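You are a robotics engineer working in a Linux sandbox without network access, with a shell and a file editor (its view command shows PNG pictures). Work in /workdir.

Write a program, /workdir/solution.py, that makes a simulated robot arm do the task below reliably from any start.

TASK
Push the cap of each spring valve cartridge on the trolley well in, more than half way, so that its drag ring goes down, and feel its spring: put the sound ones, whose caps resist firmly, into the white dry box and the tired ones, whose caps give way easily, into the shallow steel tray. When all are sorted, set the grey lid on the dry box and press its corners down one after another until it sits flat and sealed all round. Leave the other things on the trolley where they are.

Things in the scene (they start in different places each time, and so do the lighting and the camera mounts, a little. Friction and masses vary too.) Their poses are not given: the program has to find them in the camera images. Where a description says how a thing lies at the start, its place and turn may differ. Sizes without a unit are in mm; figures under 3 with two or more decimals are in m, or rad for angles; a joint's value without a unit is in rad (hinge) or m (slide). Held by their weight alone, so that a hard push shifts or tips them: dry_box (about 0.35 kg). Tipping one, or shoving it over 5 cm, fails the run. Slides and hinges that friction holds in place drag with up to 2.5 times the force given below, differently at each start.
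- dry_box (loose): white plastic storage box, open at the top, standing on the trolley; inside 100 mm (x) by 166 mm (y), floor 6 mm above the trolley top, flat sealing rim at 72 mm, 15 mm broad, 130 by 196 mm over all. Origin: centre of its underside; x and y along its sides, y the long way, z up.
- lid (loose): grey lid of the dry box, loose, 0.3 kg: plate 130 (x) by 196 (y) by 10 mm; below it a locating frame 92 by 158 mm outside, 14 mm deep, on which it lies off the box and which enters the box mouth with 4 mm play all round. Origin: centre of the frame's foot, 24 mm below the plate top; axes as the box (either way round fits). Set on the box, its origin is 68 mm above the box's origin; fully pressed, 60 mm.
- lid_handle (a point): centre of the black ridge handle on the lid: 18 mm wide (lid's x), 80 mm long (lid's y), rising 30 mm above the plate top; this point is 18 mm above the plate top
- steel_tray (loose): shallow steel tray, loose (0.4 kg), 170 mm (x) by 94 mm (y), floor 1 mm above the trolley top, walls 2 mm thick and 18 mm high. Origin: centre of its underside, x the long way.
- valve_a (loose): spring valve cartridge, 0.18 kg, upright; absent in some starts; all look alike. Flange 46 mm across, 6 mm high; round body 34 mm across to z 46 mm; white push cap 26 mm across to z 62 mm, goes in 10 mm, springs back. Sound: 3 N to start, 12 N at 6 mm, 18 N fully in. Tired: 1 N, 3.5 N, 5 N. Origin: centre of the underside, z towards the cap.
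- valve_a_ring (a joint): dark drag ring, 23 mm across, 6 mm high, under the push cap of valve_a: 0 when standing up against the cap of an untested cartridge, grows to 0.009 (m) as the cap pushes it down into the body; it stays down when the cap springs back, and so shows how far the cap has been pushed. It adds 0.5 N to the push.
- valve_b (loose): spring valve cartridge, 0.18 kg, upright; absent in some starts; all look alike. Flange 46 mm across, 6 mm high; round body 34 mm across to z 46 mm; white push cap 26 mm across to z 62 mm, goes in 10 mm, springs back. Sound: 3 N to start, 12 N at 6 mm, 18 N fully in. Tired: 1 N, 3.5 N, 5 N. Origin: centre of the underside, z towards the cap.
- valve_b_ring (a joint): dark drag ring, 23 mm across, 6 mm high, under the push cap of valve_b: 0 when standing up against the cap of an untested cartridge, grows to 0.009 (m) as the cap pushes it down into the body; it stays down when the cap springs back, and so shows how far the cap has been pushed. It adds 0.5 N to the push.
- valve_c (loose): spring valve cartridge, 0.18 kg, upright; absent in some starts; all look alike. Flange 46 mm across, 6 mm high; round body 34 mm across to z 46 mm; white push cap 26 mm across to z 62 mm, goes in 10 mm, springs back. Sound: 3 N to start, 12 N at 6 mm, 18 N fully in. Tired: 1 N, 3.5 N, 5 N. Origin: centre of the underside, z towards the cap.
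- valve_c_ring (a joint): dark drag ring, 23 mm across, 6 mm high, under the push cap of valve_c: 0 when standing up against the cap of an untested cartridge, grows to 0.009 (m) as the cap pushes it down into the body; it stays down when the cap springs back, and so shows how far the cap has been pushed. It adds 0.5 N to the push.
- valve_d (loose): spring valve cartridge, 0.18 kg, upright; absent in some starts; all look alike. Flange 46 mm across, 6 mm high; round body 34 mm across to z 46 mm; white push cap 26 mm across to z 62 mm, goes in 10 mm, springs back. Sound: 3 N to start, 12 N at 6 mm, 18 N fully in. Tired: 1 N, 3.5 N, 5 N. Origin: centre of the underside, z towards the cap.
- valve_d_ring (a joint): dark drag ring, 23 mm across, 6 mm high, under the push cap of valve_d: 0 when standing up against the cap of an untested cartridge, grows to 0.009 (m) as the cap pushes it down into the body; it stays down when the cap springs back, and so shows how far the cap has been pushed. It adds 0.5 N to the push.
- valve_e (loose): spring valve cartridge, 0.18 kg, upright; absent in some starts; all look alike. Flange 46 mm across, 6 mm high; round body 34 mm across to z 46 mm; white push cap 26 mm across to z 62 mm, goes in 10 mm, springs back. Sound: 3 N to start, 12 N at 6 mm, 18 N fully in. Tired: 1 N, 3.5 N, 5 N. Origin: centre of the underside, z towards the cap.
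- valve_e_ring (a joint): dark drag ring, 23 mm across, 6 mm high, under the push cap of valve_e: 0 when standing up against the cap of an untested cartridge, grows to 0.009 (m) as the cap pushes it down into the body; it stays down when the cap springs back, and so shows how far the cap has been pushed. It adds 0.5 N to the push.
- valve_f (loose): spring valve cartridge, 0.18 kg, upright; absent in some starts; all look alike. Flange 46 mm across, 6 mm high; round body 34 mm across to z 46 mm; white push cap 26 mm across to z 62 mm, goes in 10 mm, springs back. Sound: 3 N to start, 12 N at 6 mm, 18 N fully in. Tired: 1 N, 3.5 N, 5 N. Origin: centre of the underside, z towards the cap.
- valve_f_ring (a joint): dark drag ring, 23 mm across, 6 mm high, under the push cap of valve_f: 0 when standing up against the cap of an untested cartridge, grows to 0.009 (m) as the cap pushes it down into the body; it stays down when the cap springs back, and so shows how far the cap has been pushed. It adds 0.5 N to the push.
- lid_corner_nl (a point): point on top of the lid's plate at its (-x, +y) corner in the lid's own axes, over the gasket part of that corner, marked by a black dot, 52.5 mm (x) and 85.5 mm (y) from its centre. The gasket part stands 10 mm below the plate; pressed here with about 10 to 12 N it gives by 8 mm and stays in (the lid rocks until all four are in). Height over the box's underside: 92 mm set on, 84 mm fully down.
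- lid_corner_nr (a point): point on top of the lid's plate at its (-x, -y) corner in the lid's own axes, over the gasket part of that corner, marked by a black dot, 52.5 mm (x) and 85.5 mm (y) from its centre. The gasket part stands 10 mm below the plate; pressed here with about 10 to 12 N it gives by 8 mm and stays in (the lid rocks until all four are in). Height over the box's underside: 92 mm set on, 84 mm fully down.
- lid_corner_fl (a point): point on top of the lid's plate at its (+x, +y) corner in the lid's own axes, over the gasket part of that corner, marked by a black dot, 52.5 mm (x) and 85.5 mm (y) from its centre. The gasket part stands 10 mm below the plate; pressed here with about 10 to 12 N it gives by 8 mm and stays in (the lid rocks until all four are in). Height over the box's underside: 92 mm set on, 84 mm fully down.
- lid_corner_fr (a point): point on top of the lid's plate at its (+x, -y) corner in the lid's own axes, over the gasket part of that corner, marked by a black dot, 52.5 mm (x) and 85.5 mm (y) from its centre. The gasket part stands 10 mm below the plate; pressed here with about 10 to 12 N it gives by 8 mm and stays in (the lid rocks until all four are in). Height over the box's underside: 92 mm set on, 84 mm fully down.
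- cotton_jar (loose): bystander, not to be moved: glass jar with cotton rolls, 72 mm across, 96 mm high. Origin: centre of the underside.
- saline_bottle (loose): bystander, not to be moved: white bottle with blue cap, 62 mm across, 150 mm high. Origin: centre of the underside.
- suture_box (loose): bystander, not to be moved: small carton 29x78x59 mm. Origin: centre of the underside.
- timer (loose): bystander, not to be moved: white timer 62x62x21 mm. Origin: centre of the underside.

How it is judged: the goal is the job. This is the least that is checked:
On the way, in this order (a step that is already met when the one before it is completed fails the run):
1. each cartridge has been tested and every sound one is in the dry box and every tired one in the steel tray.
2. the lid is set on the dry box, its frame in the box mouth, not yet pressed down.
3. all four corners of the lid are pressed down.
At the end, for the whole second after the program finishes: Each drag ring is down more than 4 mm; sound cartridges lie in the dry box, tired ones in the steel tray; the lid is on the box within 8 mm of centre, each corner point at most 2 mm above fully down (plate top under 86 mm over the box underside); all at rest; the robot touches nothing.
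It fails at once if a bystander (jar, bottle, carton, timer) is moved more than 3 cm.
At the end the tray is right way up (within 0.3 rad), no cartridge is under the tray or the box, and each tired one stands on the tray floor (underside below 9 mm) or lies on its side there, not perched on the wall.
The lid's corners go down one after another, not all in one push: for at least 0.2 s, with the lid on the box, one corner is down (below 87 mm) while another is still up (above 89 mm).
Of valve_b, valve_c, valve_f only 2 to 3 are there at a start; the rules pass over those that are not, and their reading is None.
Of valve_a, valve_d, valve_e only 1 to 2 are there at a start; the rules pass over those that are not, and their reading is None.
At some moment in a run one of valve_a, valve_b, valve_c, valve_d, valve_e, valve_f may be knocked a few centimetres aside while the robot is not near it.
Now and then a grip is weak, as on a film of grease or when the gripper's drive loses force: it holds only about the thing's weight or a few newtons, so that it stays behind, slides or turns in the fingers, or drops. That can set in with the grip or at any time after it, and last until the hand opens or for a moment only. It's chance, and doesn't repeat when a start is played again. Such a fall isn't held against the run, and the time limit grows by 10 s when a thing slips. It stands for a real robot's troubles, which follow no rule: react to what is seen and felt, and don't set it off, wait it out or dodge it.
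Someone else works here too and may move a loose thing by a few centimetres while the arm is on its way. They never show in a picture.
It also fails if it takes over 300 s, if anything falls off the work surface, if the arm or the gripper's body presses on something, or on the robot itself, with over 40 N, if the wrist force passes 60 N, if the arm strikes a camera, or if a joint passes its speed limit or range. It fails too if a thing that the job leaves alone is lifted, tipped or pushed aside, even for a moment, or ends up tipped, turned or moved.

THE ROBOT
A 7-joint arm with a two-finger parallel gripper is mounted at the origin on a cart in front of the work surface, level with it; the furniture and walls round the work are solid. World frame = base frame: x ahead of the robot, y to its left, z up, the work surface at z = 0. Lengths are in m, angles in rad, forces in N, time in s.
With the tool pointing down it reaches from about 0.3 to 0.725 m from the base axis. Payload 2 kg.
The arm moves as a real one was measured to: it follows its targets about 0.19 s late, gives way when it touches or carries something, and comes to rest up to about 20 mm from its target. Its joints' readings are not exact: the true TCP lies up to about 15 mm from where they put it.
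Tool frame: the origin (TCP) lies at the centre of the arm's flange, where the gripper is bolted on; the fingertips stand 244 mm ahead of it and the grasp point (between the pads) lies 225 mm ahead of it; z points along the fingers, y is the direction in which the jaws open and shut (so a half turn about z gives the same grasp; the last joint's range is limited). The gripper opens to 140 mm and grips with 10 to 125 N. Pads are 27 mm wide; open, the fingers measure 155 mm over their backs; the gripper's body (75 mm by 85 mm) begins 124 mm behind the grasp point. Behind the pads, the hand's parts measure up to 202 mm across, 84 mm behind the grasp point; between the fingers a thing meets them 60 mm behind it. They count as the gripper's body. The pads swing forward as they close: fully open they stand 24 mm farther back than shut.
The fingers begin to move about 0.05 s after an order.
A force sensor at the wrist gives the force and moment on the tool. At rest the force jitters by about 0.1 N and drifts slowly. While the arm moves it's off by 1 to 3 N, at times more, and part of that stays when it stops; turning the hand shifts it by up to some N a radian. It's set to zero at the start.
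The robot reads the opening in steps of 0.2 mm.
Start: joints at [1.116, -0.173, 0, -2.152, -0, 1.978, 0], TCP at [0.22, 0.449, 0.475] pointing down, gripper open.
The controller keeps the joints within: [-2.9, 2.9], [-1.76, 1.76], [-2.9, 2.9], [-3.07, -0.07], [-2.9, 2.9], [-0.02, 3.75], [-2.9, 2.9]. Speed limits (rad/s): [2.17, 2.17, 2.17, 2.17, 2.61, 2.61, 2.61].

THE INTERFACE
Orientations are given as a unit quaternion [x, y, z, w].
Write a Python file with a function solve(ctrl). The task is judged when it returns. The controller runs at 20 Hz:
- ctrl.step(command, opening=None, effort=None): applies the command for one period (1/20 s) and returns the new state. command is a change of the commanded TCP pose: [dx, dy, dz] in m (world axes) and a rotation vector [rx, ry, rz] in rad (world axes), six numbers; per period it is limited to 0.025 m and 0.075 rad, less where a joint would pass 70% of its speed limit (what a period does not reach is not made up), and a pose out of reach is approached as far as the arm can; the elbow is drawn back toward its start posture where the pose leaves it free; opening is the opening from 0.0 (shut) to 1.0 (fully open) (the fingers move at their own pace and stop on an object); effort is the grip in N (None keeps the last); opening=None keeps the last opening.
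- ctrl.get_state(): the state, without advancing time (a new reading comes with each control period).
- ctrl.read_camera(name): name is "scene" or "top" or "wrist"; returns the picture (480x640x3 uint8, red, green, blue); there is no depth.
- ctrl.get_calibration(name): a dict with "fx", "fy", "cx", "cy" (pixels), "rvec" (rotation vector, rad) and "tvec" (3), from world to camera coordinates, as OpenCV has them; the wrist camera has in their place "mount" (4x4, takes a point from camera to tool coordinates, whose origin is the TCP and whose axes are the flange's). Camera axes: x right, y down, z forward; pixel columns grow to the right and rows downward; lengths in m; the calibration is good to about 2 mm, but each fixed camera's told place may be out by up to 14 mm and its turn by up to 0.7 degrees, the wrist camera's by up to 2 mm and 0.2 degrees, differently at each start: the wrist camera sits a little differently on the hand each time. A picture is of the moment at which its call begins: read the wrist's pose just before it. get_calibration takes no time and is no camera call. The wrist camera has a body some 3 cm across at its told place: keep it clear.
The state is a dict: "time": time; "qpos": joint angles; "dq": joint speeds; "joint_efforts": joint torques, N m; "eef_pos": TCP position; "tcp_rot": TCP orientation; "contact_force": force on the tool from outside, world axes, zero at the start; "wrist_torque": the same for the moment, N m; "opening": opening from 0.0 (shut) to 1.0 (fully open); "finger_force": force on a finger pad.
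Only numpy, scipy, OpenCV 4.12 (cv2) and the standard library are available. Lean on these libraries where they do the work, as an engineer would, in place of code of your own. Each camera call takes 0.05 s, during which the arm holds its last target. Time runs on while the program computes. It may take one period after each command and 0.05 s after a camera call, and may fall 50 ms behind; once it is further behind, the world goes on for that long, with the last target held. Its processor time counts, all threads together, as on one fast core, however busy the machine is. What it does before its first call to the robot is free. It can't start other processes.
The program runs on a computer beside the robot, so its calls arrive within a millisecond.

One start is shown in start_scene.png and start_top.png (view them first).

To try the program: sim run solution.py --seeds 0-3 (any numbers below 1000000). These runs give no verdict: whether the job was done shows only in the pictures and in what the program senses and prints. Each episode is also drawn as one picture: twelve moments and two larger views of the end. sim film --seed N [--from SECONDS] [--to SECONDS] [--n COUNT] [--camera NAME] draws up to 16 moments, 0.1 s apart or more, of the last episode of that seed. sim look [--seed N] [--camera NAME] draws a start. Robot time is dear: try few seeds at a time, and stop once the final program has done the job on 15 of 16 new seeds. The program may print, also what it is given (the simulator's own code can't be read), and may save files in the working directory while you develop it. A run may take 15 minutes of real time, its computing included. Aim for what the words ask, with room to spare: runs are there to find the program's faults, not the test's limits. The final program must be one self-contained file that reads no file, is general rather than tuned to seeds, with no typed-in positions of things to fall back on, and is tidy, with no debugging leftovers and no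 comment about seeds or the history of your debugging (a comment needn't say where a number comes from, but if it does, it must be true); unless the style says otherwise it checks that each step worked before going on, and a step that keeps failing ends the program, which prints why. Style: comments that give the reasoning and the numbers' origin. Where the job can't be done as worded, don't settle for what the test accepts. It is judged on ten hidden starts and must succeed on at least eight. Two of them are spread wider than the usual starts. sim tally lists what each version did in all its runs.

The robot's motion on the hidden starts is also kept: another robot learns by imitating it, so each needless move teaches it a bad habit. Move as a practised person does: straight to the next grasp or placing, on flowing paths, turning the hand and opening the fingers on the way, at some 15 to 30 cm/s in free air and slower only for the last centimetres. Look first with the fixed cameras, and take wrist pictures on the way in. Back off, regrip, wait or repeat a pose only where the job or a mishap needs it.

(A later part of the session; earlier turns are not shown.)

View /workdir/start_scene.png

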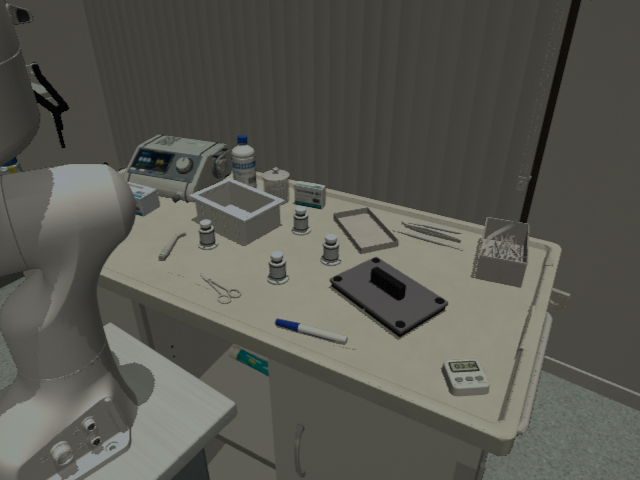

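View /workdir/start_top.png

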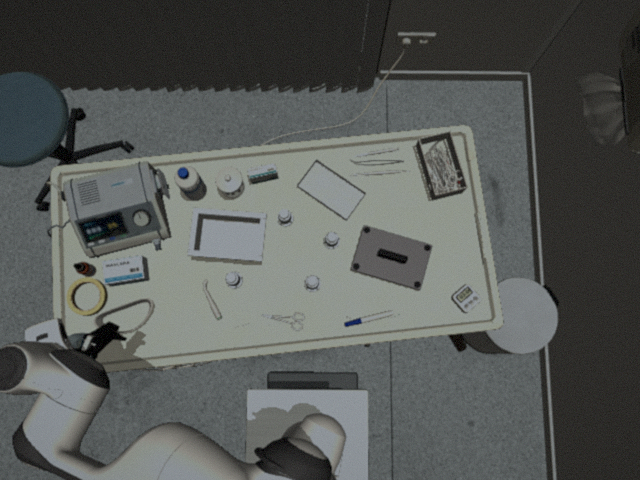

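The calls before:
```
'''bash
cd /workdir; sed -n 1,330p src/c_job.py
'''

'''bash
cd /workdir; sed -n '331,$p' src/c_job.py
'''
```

```text


# ------------------------------------------------------------------ the job
VALVE_OPENING = 0.052   # 9 mm of room on either side of the 34 mm body
RELEASE_OPENING = 0.046
LID_OPENING = 0.044     # 13 mm on either side of the handle
GRIP_HEIGHT = 0.024     # fingertips above a cartridge's foot: over timer, tray wall and lid plate
MARGIN = 0.012          # headroom when passing over things
TRIES = 5


class Mishap(Exception):
    """Something went otherwise than planned, but may be put right."""


def hand_outline(opening):
    """Points round the hand as x, y in tool axes and height over the fingertips: pads,
    knuckles, links and their pivots, as they show in the pictures."""
    inner = opening / 2 / MM
    parts = [(14, inner, 0), (14, inner + 8, 0), (14, inner + 17, 41), (15, inner + 38, 62), (20, 65, 100)]
    return MM * np.array([(sx * x, sy * y, z) for x, y, z in parts for sx in (-1, 0, 1) for sy in (-1, 1)])


def usable_yaws(yaws, place):
    """Those of the yaws that keep the last joint (+-2.9) well inside its range at a place."""
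    yaws = np.asarray(yaws)
    return yaws[np.abs(yaws - np.arctan2(place[1], place[0])) < 2.55]


def nearest_yaw(axis, preferred, place):
    """Of the yaws that lay the tool's x along an axis, the usable one nearest the preferred."""
    yaws = usable_yaws(wrap(axis, np.pi) + np.pi * np.arange(-1, 3), place)
    return yaws[np.argmin(np.abs(yaws - preferred))]


def bottomed(heights, forces):
    """Whether the fingertips have met a hard stop: they stand still, under 5 N more than 1 mm
    further up. The stiffest spring here takes over 3 mm to rise by as much."""
    moving = forces[heights > heights[-1] + MM]
    return len(moving) > 0 and heights[-2] - heights[-1] < 0.3 * MM and forces[-1] > max(10, moving[-1] + 5)


def resting(shape, level, axis, angle):
    """A thing turned about an axis, its lowest point at a level."""
    rot = Rotation.from_euler(axis, angle).as_matrix()
    return Thing(shape, [0, 0, level - Thing(shape, [0, 0, 0], rot).bottom], rot)


class Job:
    """All poses are kept in the frame that the joint readings give. It is up to 15 mm off the
    true one, but a thing seen by the wrist camera from close by is right relative to the hand."""

    def __init__(self, ctrl):
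        self.ctrl, self.arm = ctrl, Arm(ctrl)
        self.cameras = {}
        for name in ('top', 'scene'):
            told = ctrl.get_calibration(name)
            rot = Rotation.from_rotvec(told['rvec']).as_matrix().T
            self.cameras[name] = (told, rot, -rot @ told['tvec'])
        self.level, self.level_doubt = 0.0, 0.010  # height of the trolley top, until it has been felt
        self.box_level = None  # and under the box, as felt through a cartridge
        self.registered = False
        self.held = None       # what is in the hand, relative to it
        self.survey()

    def run(self):
        self.sort_all()
        self.look_for_more()
        self.sort_all()
        self.close_box()
        self.check_tray()

    # ---- looking

    def picture(self, name):
        return View(self.ctrl.read_camera(name), *self.cameras[name])

    def things(self):
        return [self.box, self.tray, self.lid] + self.bystanders + self.valves()

    def valves(self):
        return self.waiting + self.box.contents + self.tray.contents

    def survey(self):
        """Find everything with the fixed cameras."""
        top, scene = self.picture('top'), self.picture('scene')

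        def best(name, found):
            if not found or found[0][0] < 0.7:
                raise Failure(f'the {name} is not to be seen')
            return found[0][1:]

        # The two told calibrations may disagree by 6 cm; lid and box tie them together.
        self.lid, lid_aside = best('lid', find_large(LID, (top, scene), [], 0.06))
        box_aside, self.box = best('box', find_large(BOX, (scene, top), [lid_aside], 0.06))
        pairs = [(self.lid, lid_aside), (self.box, box_aside)]
        align(scene, pairs)
        self.cameras['scene'] = (self.cameras['scene'][0], scene.rot, scene.pos)
        self.box_aside, self.box_match, _ = polish(self.box, scene)
        tinted = top.tinted(), scene.tinted()
        self.tray, _ = best('tray', find_large(TRAY, tinted, [self.lid, self.box], 0.012, both=True))
        known = [self.lid, self.box, self.tray]
        found = find_valves(top, scene, known)
        if len(found) < 3:
            raise Failure('fewer than three cartridges are to be seen')
        # There are three at least, and under one light they all match about equally well.
        self.least_match = max(0.48, 0.78 * found[2][0])
        self.waiting = [valve for match, valve in found[:5] if match > self.least_match]
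        # Whatever looks like a bystander is given room; a false one costs nothing.
        self.bystanders = [thing for shape, views in ((BOTTLE, tinted), (JAR, (top, scene)), (CARTON, (top, scene)))
                           for match, thing, _ in find_large(shape, views, known + self.waiting, 0.009)
                           if match > 0.9]
        # With its x along the box the hand has room in there, so it keeps to that yaw where it can.
        self.work_yaw = nearest_yaw(self.box.yaw + np.pi / 2, self.arm.yaw, self.box.pos)

    def look_for_more(self):
        """Before the box is shut, check with the fixed cameras that no cartridge was missed."""
        found = find_valves(self.picture('top'), self.picture('scene'), [self.box, self.tray, self.lid])
        self.waiting = [valve for match, valve in found if match > max(self.least_match, 0.56)]
        for valve in self.waiting:
            valve.pos[2] = self.level

    def check_contents(self, container):
        """A cartridge may be knocked after it was put down. If the arm leaves the top camera a
        view of the container, update where they stand. Returns those that have visibly changed."""
        if not container.contents:
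            return []
        view = self.picture('top')
        shown, match, _ = polish(container, view.tinted() if container is self.tray else view, container.contents)
        if match < 0.3:
            return []
        changed = []
        for valve in container.contents:
            due = valve.relative_to(container).carried_by(shown)
            others = [other.relative_to(container).carried_by(shown) for other in container.contents if other is not valve]
            spots = [(match, thing) for match, thing in spot(due, view, 0.055) if shown.distance(thing.pos) < 0
                     and all(np.linalg.norm(thing.pos - other.pos) > 0.03 for other in others)]
            if not valve.lying and not any(np.linalg.norm(thing.pos - due.pos) < 0.007 for _, thing in spots):
                match, thing = max(spots, key=lambda s: s[0], default=(0, None))
                if match > 0.6:
                    print(f'{self.arm.time:.1f} s: a sorted cartridge has been knocked aside')
                    valve.move_to(thing.relative_to(shown).carried_by(container))
                changed.append(valve)
        return changed

    def register(self, view):
        """Find the one shift that brings all things in a wrist picture to where it shows them.
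        The fixed cameras may be out by 3 cm, enough to take one cartridge for its neighbour."""
        steps = np.arange(-18, 19) * 0.003
        shifts = np.stack(np.meshgrid(steps, steps), -1).reshape(-1, 2)
        total = sum(ndimage.maximum_filter(match_map(thing, view, shifts, 0.004).reshape(len(steps), -1), 3)
                    for thing in [self.box, self.tray, self.lid] + self.waiting
                    if np.linalg.norm(thing.pos[:2] - view.pos[:2]) < 0.3)
        shift = np.r_[shifts[ndimage.uniform_filter(total, 3).argmax()], 0]
        for thing in self.things() + [self.box_aside]:
            thing.pos = thing.pos + shift
        self.cameras = {name: (told, rot, pos + shift) for name, (told, rot, pos) in self.cameras.items()}
        self.registered = True

    def wrist_view(self):
        hand, view = self.arm.look()
        if self.held:
            view.hide(self.held.carried_by(hand).to_world(self.held.shape.corners))
        return view

    def track(self, thing, view):
        """Update a thing from a wrist picture, also if it has been moved by up to 6 cm."""
        others = [t for t in [self.box, self.lid] + self.valves() if t is not thing]
        if not self.registered:
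            if outline(thing, view)[3].mean() < 0.8:
                return
            self.register(view)
        if thing.shape is TRAY:
            view = view.tinted()
        start = thing.copy()
        turns, pitch, freedom = np.arange(-6, 7) * 0.05, 0.005, dict(height=0.008, tilt=0.005)
        # Small or thin things tell their distance badly; the height that was felt is better.
        if thing.shape is TRAY:
            start.pos[2], freedom['height'] = self.level, 0.001
        elif thing.lying:
            pitch, freedom = 0.003, dict(height=0.001, tilt=0.03)
        elif thing.shape is VALVE:
            start.pos[2] = self.floor(thing.pos)
            turns, pitch, freedom = (0,), 0.003, dict(height=self.level_doubt)
        peaks = [(match, guess) for match, guess in search(start, view, 0.06, pitch, turns, 3)
                 if all(np.linalg.norm(guess.pos - t.pos) > 0.03 for t in others if t.shape is thing.shape)]
        guesses = [guess for match, guess in peaks[:2] if match > 0.75 * peaks[0][0]]
        if not guesses or np.linalg.norm(guesses[0].pos - start.pos) > 0.008:
            guesses.append(start)
        best = 0
        for guess in guesses:
            fit, match, share = refine(guess, view, others, reaches=(6, 4, 3, 2, 2, 2), **freedom)
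            # To be believed to have moved, a thing must show more clearly.
            moved = np.linalg.norm(fit.pos[:2] - start.pos[:2]) > 0.02
            if share > (0.5 if moved else 0.35) and match - 0.08 * moved > max(best, 0.33):
                best, found, evidence = match - 0.08 * moved, fit, share ** 3
        if best:
            # Average with earlier sightings that agree, the newer and fuller view counting more.
            earlier = 0.3 * thing.evidence * (np.linalg.norm(found.pos[:2] - thing.pos[:2]) < 0.005)
            part = evidence / (evidence + earlier)
            turn = Rotation.from_matrix(found.rot @ thing.rot.T) ** part
            thing.move_to(Thing(thing.shape, thing.pos + part * (found.pos - thing.pos), turn.as_matrix() @ thing.rot))
            thing.seen, thing.evidence = self.arm.time, evidence + earlier

    def watch(self, thing):
        """Keeps an eye on a thing on the way to it, once it is near enough to be in the picture."""
        def look():
            if np.linalg.norm(thing.pos[:2] - self.arm.tip[:2]) < 0.2:
                self.track(thing, self.wrist_view())
        return look

    def floor(self, place):
        """Height of what a cartridge at a place stands on."""
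        for thing, height in ((self.box, 0.006), (self.tray, 0.001), (self.lid, 0.024)):
            if thing.distance(place) < 0:
                return thing.pos[2] + height
        return self.level

    # ---- planning

    def room(self, spots, height, yaw, outline_points, skip):
        """For fingertips at each of the spots, the least gap between the outline and any thing."""
        points = spots[:, None, :2] + (outline_points[:, :2] * [1, -1]) @ rot_z(yaw)[:2, :2].T
        least = np.full(len(spots), 1.0)
        for thing in self.things():
            low = height + outline_points[:, 2] < thing.top + 0.003
            if thing is not skip and low.any() and thing.distance(spots).min() < 0.08:
                gaps = thing.distance(points[:, low])
                if thing.shape.wall:
                    gaps = np.maximum(gaps, -gaps - thing.shape.wall)
                least = np.minimum(least, gaps.min(1))
        return least

    def finger_room(self, valve, yaw):
        return self.room(valve.pos[None], valve.pos[2] + GRIP_HEIGHT, yaw, hand_outline(VALVE_OPENING), valve)[0]

    def grip_yaw(self, valve):
        """The yaw nearest the usual one at which the fingers have room beside a cartridge."""
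        if valve.lying:
            return nearest_yaw(np.arctan2(valve.rot[1, 2], valve.rot[0, 2]), self.work_yaw, valve.pos)
        yaws = usable_yaws(self.work_yaw + np.arange(-8, 9) * np.pi / 16, valve.pos)
        rooms = np.array([self.finger_room(valve, yaw) for yaw in yaws])
        turning = np.abs(yaws - self.work_yaw) + 0.5 * np.abs(yaws - self.arm.yaw)
        return yaws[np.argmax(np.minimum(rooms, 0.016) - 0.002 * turning)]

    def choose_slot(self, container):
        """Where to set the held cartridge down, in the container's axes; the hand's yaw, and
        the container's for which that holds. The ends are filled first, which leaves the middle for a third."""
        in_box = container is self.box
        along, side = (g.ravel() for g in np.meshgrid(np.arange(-60, 61, 2) * MM, np.arange(-24, 25, 6) * MM))
        slots = np.c_[side, along, 0 * side + 0.006] if in_box else np.c_[along, side, 0 * side + 0.001]
        spots = container.to_world(slots)
        liking = 0.03 * np.abs(along) - 0.08 * np.abs(side) - 0.002 * np.linalg.norm(spots - self.arm.tip, axis=1)
        body = self.held.to_world(VALVE.corners)
        body = cv2.convexHull((body[:, :2] - self.held_foot()[:2]).astype(np.float32))[:, 0]
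        points = np.vstack([hand_outline(RELEASE_OPENING), np.c_[body, np.full(len(body), -self.hang())]])
        usual = self.work_yaw if in_box else self.arm.yaw
        best = (-np.inf,)
        for yaw in usable_yaws(usual + np.array([0, 1, -1, 2, -2, 3, -3]) * np.pi / 6, container.pos):
            rooms = self.room(spots, spots[0, 2] + self.hang(), yaw, points, None)
            merits = np.minimum(rooms, 0.008 if in_box else 0.016) + liking - 0.006 * abs(yaw - usual)
            i = merits.argmax()
            if merits[i] > best[0]:
                best = merits[i], rooms[i], slots[i], yaw, container.yaw
            if rooms[i] > 0.005 and in_box or rooms[i] > 0.012:
                break
        if best[1] < -0.002:
            raise Failure('there is no room left for the cartridge')
        return best[2:]

    def held_foot(self):
        """The point of the held thing, in tool axes, that is to come down on its place."""
        return np.r_[(middle(self.held) if self.held.lying else self.held.pos)[:2], self.held.top]

    def hang(self):
        """How far the held thing reaches below the fingertips (tool z points down)."""
        return self.held.top - FINGERS if self.held else 0.0

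    def placing(self, place, yaw):
        """The reference that brings the held thing's foot to a place."""
        return np.r_[place - rot_z(yaw) @ DOWN @ (self.held_foot() - [0, 0, FINGERS]), yaw]

    def safe_heights(self, path):
        """For each point of a path, the fingertip height at which hand and load pass clear."""
        # (reach from the tool's axis, height over the fingertips) of the fingers and the links.
        profile = [(self.arm.gap / 2 + 0.02, 0), (self.arm.gap / 2 + 0.052, 0.055)]
        if self.held:
            # The extra 10 mm is for a thing that has slid down in the fingers.
            profile.append((np.linalg.norm(self.held.shape.half) + 0.01, -self.hang() - 0.01))
        # A load goes straight up at first: if it stays behind, it is not dragged over.
        heights = np.full(len(path), self.level + (self.hang() + 0.03 if self.held else 0))
        for thing in self.things():
            if not (self.held and thing.shape is LID is self.held.shape):
                distances, top = thing.distance(path), thing.top
                for reach, height in profile:
                    heights = np.maximum(heights, np.where(distances < reach, top - height, -1))
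        return heights + MARGIN + (self.level_doubt - 0.003)

    # ---- moving

    def tick(self, law=lambda: np.zeros(4)):
        self.arm.tick(law)
        if self.arm.time > 295:
            raise Failure('the time is up')
        if self.held:
            self.mind_grip()

    def mind_grip(self):
        """Notice a failing grip by the fingers' gap and force."""
        arm = self.arm
        if arm.gap < 0.011:
            raise Mishap('it slipped from the fingers')
        if arm.squeeze < 0.7 * GRIP_FORCE and not self.slipped:
            print(f'{arm.time:.1f} s: the grip is weak; gripping harder')
            arm.effort, self.slipped = 2 * GRIP_FORCE, True
        if self.held.shape is VALVE and arm.gap < self.held_width - 0.005:
            # The body has slid out and the fingers have caught the cap, 46 to 62 mm up.
            print(f'{arm.time:.1f} s: the cartridge now hangs by its cap')
            self.held.pos[2], self.held_width, self.slipped = FINGERS + 0.056, arm.gap, True

    def travel(self, goal, look=lambda: None, safe_heights=None):
        """Go in one arc over whatever is in the way to above `goal()`, which `look` may
        correct meanwhile. Returns lined up and still moving, so that a descent can flow on."""
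        arm, safe_heights = self.arm, safe_heights or self.safe_heights
        start_height, since_look, patience = arm.ref[2], 2, 20
        arch = min(0.02, 0.06 * way_length(goal() - arm.ref))
        while True:
            target = goal()
            way = np.linalg.norm(target[:2] - arm.ref[:2])
            shares = np.linspace(0, 1, int(way / 0.008) + 2)
```

```text
            heights = safe_heights(arm.ref[:2] + shares[:, None] * (target - arm.ref)[:2])
            clear = max(heights.max(), target[2])
            # Sideways only as far as the present height is safe (give or take half the margin).
            blocked = heights > arm.ref[2] + MARGIN / 2
            free = way * shares[max(blocked.argmax() - 1, 0)] if blocked.any() else 1.0

            def law():
                rise = min(max(arch, start_height - clear), 0.35 * way_length(target - arm.ref))
                return arm.towards(np.r_[target[:2], clear + rise, target[3]], braking_speed(free, SPEED))

            if way_length(target - arm.ref) < 0.003 and arm.ref[2] > clear - MARGIN / 2:
                patience -= 1
                if arm.stray < 0.004 or patience == 0:
                    if since_look >= 2:
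                        look()
                    return
            self.tick(law)
            since_look += 1
            if since_look >= 5:
                since_look = 0
                look()

    def move(self, goal, within=0.002):
        while np.abs(goal - self.arm.ref)[:3].max() > within:
            self.tick(lambda: self.arm.towards(goal))

    def pause(self, seconds):
        goal = self.arm.ref.copy()
        for _ in range(round(seconds / PERIOD)):
            self.tick(lambda: self.arm.towards(goal))

    def lower(self, goal, overrun=0.0, aim=0.004):
        """Go down to `goal()`, or if contact is expected, creep up to `overrun` further. The last
        12 mm wait until the hand is within `aim` of its line. Returns whether the hand met
        something; it then stays there without pressing."""
        arm = self.arm
        rest, arrived, patience = np.median(arm.forces, 0)[2], 0, 25
        while arrived < 4:
            target = goal()
            above = arm.ref[2] - target[2]
            creeping = overrun and arm.tip[2] - target[2] < 0.012
            # Braking and the sensor's error while moving read up to 4 N, hence two thresholds.
            if arm.force[2] - rest > (3.5 if creeping else 7):
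                arm.ref, arm.velocity = np.r_[arm.ref[:2], arm.tip[2], arm.ref[3]], np.zeros(4)
                arm.refs = [arm.ref] * len(arm.refs)
                return True
            speed = max(0.04, braking_speed(max(above, 0), 0.18)) if overrun else 0.18
            depth = overrun
            if overrun and 0.008 < above < 0.016 and patience and np.linalg.norm(arm.tip[:2] - target[:2]) > aim:
                depth, patience = -0.010, patience - 1
            self.tick(lambda: arm.towards(target - [0, 0, depth, 0], vertical=speed))
            arrived += above + overrun < 0.004
        return False

    def push(self, spot, limit, done):
        """Press straight down on a spot with shut fingers until `done(heights, forces)` or the
        force limit, and ease off again. Returns the fingertip heights and the forces."""
        arm = self.arm
        arm.opening = 0
        arm.start_feeling()
        trace = np.array([[arm.tip[2], 0]])
        while trace[-1, 1] < limit and not done(*trace.T) and arm.tip[2] > spot[2] - 0.025 - self.level_doubt:
            # The arm is a spring of about 0.5 N/mm, so 80 mm/s builds up 40 N/s. It lags
            # 0.19 s, so the last newtons before the limit are taken more slowly.
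            above = arm.ref[2] - spot[2] - self.level_doubt
            speed = max(0.06, braking_speed(max(above, 0), 0.18))
            if trace[-1, 1] > 2.5:
                speed = np.clip(0.006 * (limit - trace[-1, 1]), 0.04, 0.085)
            if arm.gap > 0.03 and above < 0.002:
                speed = 0  # the fingers must be shut before they arrive
            self.tick(lambda: arm.towards(np.r_[spot[:2], -1, spot[3]], vertical=speed))
            trace = np.vstack([trace, [arm.tip[2], arm.felt[2]]])
        arm.velocity = np.zeros(4)
        return trace.T

    def ease_off(self, height, until):
        """Take the force off by making for a height; go on once the fingertips are at `until`."""
        arm = self.arm
        goal = np.r_[arm.ref[:2], height, arm.ref[3]]
        for _ in range(30):
            self.tick(lambda: arm.towards(goal))
            if arm.felt[2] < 3:
                arm.rest_force = None
            if arm.tip[2] > until and arm.ref[2] > until:
                break
        arm.rest_force = None

    def grip(self, thing, widths, weight):
        """Close the fingers on a thing, and check by their gap that they have it."""
        arm = self.arm
        arm.opening, arm.effort, gaps = 0, GRIP_FORCE, [1, arm.gap]
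        goal = arm.ref.copy()
        while len(gaps) < 5 or abs(gaps[-1] - gaps[-2]) > 0.5 * MM:
            self.tick(lambda: arm.towards(goal))
            gaps.append(arm.gap)
        if not widths[0] < arm.gap < widths[1]:
            raise Mishap(f'the fingers closed to {arm.gap / MM:.0f} mm')
        self.held, self.held_width, arm.load = thing.relative_to(arm.hand()), arm.gap, weight
        self.slipped = False

    def release(self, opening):
        self.arm.opening, self.arm.effort, self.arm.load, self.held = opening, GRIP_FORCE, 0.0, None
        goal = self.arm.ref.copy()
        for _ in range(12):
            self.tick(lambda: self.arm.towards(goal))
            if self.arm.gap > opening - 0.006:
                break

    def find_again(self, thing, poses, opening):
        """After a mishap, let go and look for a thing with the wrist camera: first from where the
        hand is, then from higher up, then over the rest of the work. Returns whether it is found."""
        arm = self.arm
        if self.held:
            thing.move_to(self.held.carried_by(arm.hand()))
        arm.ref, arm.velocity = np.r_[arm.tip[:2], max(arm.tip[2], arm.ref[2]), arm.ref[3]], np.zeros(4)
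        self.release(opening)
        others = [t for t in [self.box] + self.valves() if t is not thing]
        stands = [(arm.tip, 0.13, 0.12), (arm.tip, 0.24, 0.24)]
        stands += [(t.pos, 0.24, 0.24) for t in (self.box, self.tray, self.lid)]
        for place, height, span in stands:
            self.travel(lambda: np.r_[place[:2], self.level + height, arm.ref[3]])
            arm.opening = 0.11  # out of the camera's way
            self.pause(0.3)
            match, found = find_fallen(poses, self.wrist_view(), arm.tip, span, others)
            if match > 0.38:
                thing.move_to(found)
                # It may still be rocking or rolling.
                for _ in range(20):
                    before = thing.pos
                    self.pause(0.1)
                    self.track(thing, self.wrist_view())
                    if np.linalg.norm(thing.pos[:2] - before[:2]) < 0.002:
                        break
                return True
        return False

    # ---- cartridges

    def sort_all(self):
        while self.waiting:
            self.sort(min(self.waiting, key=lambda valve: np.linalg.norm(valve.pos - self.arm.tip)))

    def sort(self, valve):
        """Test a cartridge and put it where it belongs, putting mishaps right on the way."""
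        for _ in range(TRIES):
            try:
                yaw = self.approach(valve)
                if not valve.home:
                    self.test(valve, yaw)
                    if self.make_room(valve.home):
                        continue
                self.pick(valve, yaw)
                self.place(valve)
                return
            except Mishap as mishap:
                print(f'{self.arm.time:.1f} s: cartridge: {mishap}')
            if self.account_for(valve):
                return
        raise Failure('a cartridge could not be sorted')

    def account_for(self, valve):
        """Find a cartridge after a mishap. Returns whether there is no more to be done with it."""
        # On its side it rests on the flange and the body's edge, atan(6 / 40) past the level.
        poses = [resting(VALVE, self.level + 0.002, 'y', angle) for angle in (0, 0.45, 0.9, 1.3, np.pi / 2 + 0.15)]
        found = self.find_again(valve, poses, RELEASE_OPENING)
        for group in (self.waiting, self.box.contents, self.tray.contents):
            if valve in group:
                group.remove(valve)
        if not found:
            if valve.home:
                raise Failure('a tested cartridge is lost')
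            print('what the fixed cameras took for a cartridge is not there')
            return True
        if valve.lying and not valve.home:
            raise Failure('an untested cartridge has fallen over')
        done = valve.home is not None and self.belongs(valve)
        (valve.home.contents if done else self.waiting).append(valve)
        return done

    def make_room(self, container):
        """If a knock has left no room for a third cartridge between two, move the one in the
        way back to the end. Returns whether that was needed."""
        self.check_contents(container)
        if container is self.tray or len(container.contents) != 2:
            return False
        spans = sorted((container.to_own(valve.to_world(VALVE.corners))[:, 1] for valve in container.contents), key=min)
        if max(spans[0].min() + 0.083, spans[1].min() - spans[0].max(), 0.083 - spans[1].max()) > 0.048:
            return False
        valve = min(container.contents, key=lambda valve: abs(container.to_own(middle(valve))[1]))
        container.contents.remove(valve)
        self.waiting.append(valve)
        self.sort(valve)
        return True

    def check_tray(self):
        """A knock can throw a cartridge against the tray's low wall, or over it."""
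        for valve in self.check_contents(self.tray):
            print('CHANGED')

    def approach(self, valve):
        """Come over a cartridge, seeing it between the fingers. Returns the hand's yaw."""
        arm = self.arm
        arm.opening, yaw = VALVE_OPENING, self.grip_yaw(valve)

        def look():
            nonlocal yaw
            if np.linalg.norm(valve.pos[:2] - arm.tip[:2]) < 0.2:
                view = self.wrist_view()
                self.track(valve, view)
                for other in self.waiting:
                    if other is not valve and self.registered and np.linalg.norm(other.pos - valve.pos) < 0.1:
                        self.track(other, view)
                if valve.lying or self.finger_room(valve, yaw) < 0.009:
                    yaw = self.grip_yaw(valve)

        self.travel(lambda: np.r_[self.grip_point(valve), yaw], look)
        if arm.time - valve.seen > 0.7:
            raise Mishap('it is not where it was')
        return yaw

    @staticmethod
    def grip_point(valve):
        """Where the fingertips go to hold a cartridge by its body."""
        if valve.lying:
            return np.r_[middle(valve)[:2], max(middle(valve)[2] - 0.012, valve.bottom + 0.007)]
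        return valve.pos + [0, 0, GRIP_HEIGHT]

    def test(self, valve, yaw):
        """Push the cap right in, and choose the container that its spring calls for."""
        cap = valve.to_world(np.array([0, 0, 0.062]))
        # A sound cap is fully in at 18 N, plus 1.3 N at most for the ring.
        heights, forces = self.push(np.r_[cap, yaw], 30, bottomed)
        stop = heights.min()
        self.ease_off(stop + 0.019, until=stop + 0.0105)
        # Depths are counted back from the hard stop, which is far easier to feel than first touch.
        # 4 to 7 mm in, a sound spring gives 9 to 14 N and a tired one 3 to 4.5 N.
        order = np.argsort(heights)
        force = np.interp(stop + np.array([3, 4, 5, 6]) * MM, heights[order], forces[order]).mean()
        pushed = cap[2] - stop
        if forces[-1] < 10 or abs(pushed - 0.010) > 0.006 + 1.5 * self.level_doubt or (force < 1.5 and pushed < 0.007):
            raise Mishap('its cap was not felt to go in')
        self.level_felt(valve, stop - 0.052)
        valve.home = self.box if force > 7.5 else self.tray
        print(f'{self.arm.time:.1f} s: {force:.1f} N half way in: {"sound" if force > 7.5 else "tired"}')

    def level_felt(self, valve, level):
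        for thing in self.things():
            if thing.seen < 0:
                thing.pos = np.r_[thing.pos[:2], level]
        valve.pos = np.r_[valve.pos[:2], level]
        self.level, self.level_doubt = level, 0.003

    def pick(self, valve, yaw):
        arm = self.arm
        arm.opening, goal = VALVE_OPENING, arm.ref.copy()
        # The descent sets in 0.19 s late; by then the fingers are clear of the cap.
        while arm.gap < 0.015:
            self.tick(lambda: arm.towards(goal))
        if self.lower(lambda: np.r_[self.grip_point(valve), yaw]):
            raise Mishap('the fingers came down on something')
        self.grip(valve, (0.028, 0.036), 1.8)  # the pads give by 3 mm
        self.waiting.remove(valve)

    def place(self, valve):
        arm, container = self.arm, valve.home
        slot = None

        def goal():
            return self.placing(container.to_world(slot[0]), slot[1] + wrap(container.yaw - slot[2]))

        def look():
            nonlocal slot
            if container.distance(arm.tip) < 0.14:
                view = self.wrist_view()
                self.track(container, view)
                for other in container.contents:
                    before = other.copy()
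                    self.track(other, view)
                    if np.linalg.norm(other.pos[:2] - before.pos[:2]) > 0.004:
                        slot = self.choose_slot(container)

        for attempt in range(3):
            slot = self.choose_slot(container)
            self.travel(goal, look)
            if arm.time - container.seen < 2:
                touched = self.lower(goal, overrun=0.03 if self.slipped else 0.014)
                early = arm.tip[2] - goal()[2]
                if early < 0.03:
                    break
            if attempt == 2:
                raise Failure('the place for a cartridge cannot be reached')
            # Go past the container, so that the load no longer hides any of it from the camera.
            print(f'{arm.time:.1f} s: the place is not as expected; looking again')
            past = container.pos + rot_z(arm.ref[3]) @ [0.11, 0, 0.17]
            self.travel(lambda: np.r_[past, arm.ref[3]], look)
        valve.move_to(self.held.carried_by(arm.hand()))
        self.release(RELEASE_OPENING)
        # On a neighbour's flange it would stand 6 mm high, on the tray's wall 17 mm.
        if self.slipped or valve.lying or not touched or early > 0.006:
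            raise Mishap('setting it down did not feel right')
        container.contents.append(valve)
        if container is self.box:
            self.box_level = valve.bottom - 0.006

    def belongs(self, valve):
        """Whether a cartridge lies or stands on its container's floor."""
        container = valve.home
        inside = container.distance(valve.to_world(VALVE.corners)).max() < 0.004 - container.shape.wall
        # Leaning on the box's wall it may reach the lid, whose frame comes down to 60 mm.
        leaning = 0.1 < valve.rot[2, 2] < 0.97
        return inside and not leaning and valve.bottom < self.floor(middle(valve)) + 0.008

    # ---- lid

    def box_from_aside(self):
        """The box as the scene camera sees it now, or None if arm or shadow spoil the picture."""
        view = self.picture('scene')
        moved = search(self.box_aside, view, 0.06, 0.004, np.arange(-6, 7) * 0.05)[0][1]
        fits = [refine(guess, view, [self.lid] * (not self.held)) for guess in (self.box_aside, moved)]
        fit, match, _ = max(fits, key=lambda f: f[1])
        return fit if match > 0.75 * self.box_match else None

    def check_box(self):
        """The lid hides the box from the wrist camera. So the scene camera, which is good at
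        telling a change of place, watches whether someone has moved it."""
        def apart(a, b):
            return np.abs(a.to_world(BOX.corners) - b.to_world(BOX.corners))[:, :2].max()

        before, now = self.box_aside, self.box_from_aside()
        if now and apart(now, before) > 0.007:
            self.tick(lambda: self.arm.velocity)
            again = self.box_from_aside()
            if again and apart(again, now) < 0.004:
                self.box_aside = again
                shift, turn = again.pos - before.pos, rot_z(again.yaw - before.yaw)
                # The wrist camera may have seen the move already.
                if np.linalg.norm((self.box.pos - before.pos)[:2]) < np.linalg.norm((self.box.pos - again.pos)[:2]):
                    print(f'{self.arm.time:.1f} s: the box has been moved')
                    self.box.move_to(Thing(BOX, self.box.pos + shift, turn @ self.box.rot))

    def check_held_lid(self):
        """Measure the lid in the hand, with the same camera that measured the box."""
        hand, view = self.arm.look()
        fit, match, _ = refine(self.held.carried_by(hand), view, height=0.003, tilt=0.02, reaches=(8, 6, 4, 3, 2, 2))
        if match > 0.35:
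            self.held = fit.relative_to(hand)

    def close_box(self):
        """Set the lid on and press it home, putting mishaps right on the way."""
        seated, box_in_doubt = False, False
        for _ in range(TRIES):
            try:
                if not seated:
                    self.pick_lid()
                    self.set_lid_on(box_in_doubt)
                box_in_doubt = True
                self.seal()
                return
            except Mishap as mishap:
                print(f'{self.arm.time:.1f} s: lid: {mishap}')
            # It may lie flat on trolley, tray or box, or lean on something with a side or an end.
            poses = [Thing(LID, [0, 0, self.level + z]) for z in (0, 0.02, 0.068)]
            poses += [resting(LID, self.level, axis, sign * angle)
                      for axis in 'xy' for sign in (1, -1) for angle in (0.2, 0.4, 0.65)]
            if not self.find_again(self.lid, poses, LID_OPENING):
                raise Failure('the lid is lost')
            seated = not box_in_doubt and self.lid_seated()
        raise Failure('the lid could not be sealed')

    def lid_seated(self):
        """Whether the lid's frame is in the box mouth: 4 mm of play, and 2 mm for measuring."""
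        feet = self.box.to_own(self.lid.to_world(np.c_[np.sign(CORNERS) * [46, 79] * MM, np.zeros(4)]))
        return np.all(np.abs(feet[:, :2]) < [0.052, 0.085]) and abs(feet[:, 2].mean() - 0.066) < 0.012

    def pick_lid(self):
        arm, lid = self.arm, self.lid
        arm.opening = LID_OPENING
        yaw = nearest_yaw(lid.yaw + np.pi / 2, self.work_yaw, lid.pos)

        def handle():
            # Fingertips 7 mm above the plate.
            return np.r_[lid.to_world(np.array([0, 0, 0.031])), yaw + wrap(lid.yaw + np.pi / 2 - yaw, np.pi)]

        self.travel(handle, self.watch(lid))
        if arm.time - lid.seen > 0.7:
            raise Mishap('it is not where it was')
        if self.lower(handle):
            raise Mishap('the fingers came down on something')
        self.grip(lid, (0.012, 0.021), 2.9)

    def set_lid_on(self, box_in_doubt):
        """The lid goes on with the hand turned as it was when it measured the box, so that
        the errors of camera mount and joint readings cancel."""
        arm, box = self.arm, self.box

        def seat():
            askew = Thing(LID, box.pos, DOWN @ self.held.rot).yaw
            return self.placing(box.to_world(np.array([0, 0, 0.068])),
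                                self.work_yaw + wrap(box.yaw - askew - self.work_yaw, np.pi))

        if box_in_doubt:
            # Hold the lid aside, towards the robot, so that the wrist camera sees the box again.
            aside = np.r_[box.rot[:2, 0] * -0.14 * np.sign(box.rot[0, 0]), 0.03, 0]
            self.travel(lambda: seat() + aside)
            self.pause(0.3)
            for _ in range(2):
                self.track(box, self.wrist_view())

        def look():
            if np.linalg.norm(arm.tip[:2] - box.pos[:2]) > 0.14:
                self.check_box()
            else:
                self.check_held_lid()

        self.travel(seat, look)
        self.lower(seat, overrun=0.03 if self.slipped else 0.012, aim=0.0012)
        self.lid.move_to(self.held.carried_by(arm.hand()))
        self.release(LID_OPENING)

    def seal(self):
        """Press the corners down one by one, going round, and feel each reach its stop."""
        arm, lid = self.arm, self.lid
        plate = (self.level if self.box_level is None else self.box_level) + 0.092  # its top, before it is pressed
        # A little inside the dots, so that the push stays over the box's foot.
        spots = np.c_[np.sign(CORNERS) * [51, 82], np.full(4, 24)] * MM

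        def safe_heights(path):
            own = np.abs(lid.to_own(np.c_[path, np.full(len(path), plate)])[:, :2])
            over_handle = np.all(own < [arm.gap / 2 + 0.025, 0.062], 1)
            # While the lid rocks, a corner may stand 8 mm higher than when it was set on.
            return plate + np.where(over_handle, 0.030 + MARGIN, 0.016)

        def look():
            if arm.opening:
                self.track(lid, self.wrist_view())
                if not self.lid_seated():
                    raise Mishap('its frame is not in the box mouth')
                if arm.tip[2] > plate + 0.032:
                    arm.opening = 0

        def given(heights, forces):
            loaded = heights[forces > 5.5]
            return len(loaded) > 0 and loaded[0] - heights[-1] > 0.004 and bottomed(heights, forces)

        def press(i):
            self.travel(lambda: np.r_[lid.to_world(spots[i]), arm.ref[3]], look, safe_heights)
            # A gasket part takes up to 2.5 times 12 N, and the fingertips have 4/5 of the lever.
            heights, forces = self.push(np.r_[lid.to_world(spots[i])[:2], plate, arm.ref[3]], 45, given)
            self.ease_off(plate + 0.016, until=heights.min())
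            # Fully down is 8 mm under `plate`; with the frame on the rim a corner stays 4 mm over it.
            if forces[-1] < 10 or abs(heights.min() - (plate - 0.007)) > 0.007:
                raise Mishap('a corner does not go down')
            return heights.min()

        order = np.roll(np.arange(4), -np.argmin(lid.to_world(spots) @ [1, -0.1, 0]))
        stops = [press(i) for i in order]
        # All four should stop at one height, but for 2 mm that the rocking lid adds to the first.
        for i, stop in zip(order, stops):
            if stop > min(stops) + 0.004 and press(i) > min(stops) + 0.004:
                raise Mishap('it does not sit flat')
        print(f'{arm.time:.1f} s: sealed; the corners stopped within {np.ptp(stops) / MM:.1f} mm of one height')
        self.move(np.r_[arm.ref[:2], plate + 0.05, arm.ref[3]])


def solve(ctrl):
    try:
        Job(ctrl).run()
    except Failure as failure:
        print(f'Stopped: {failure}')
```

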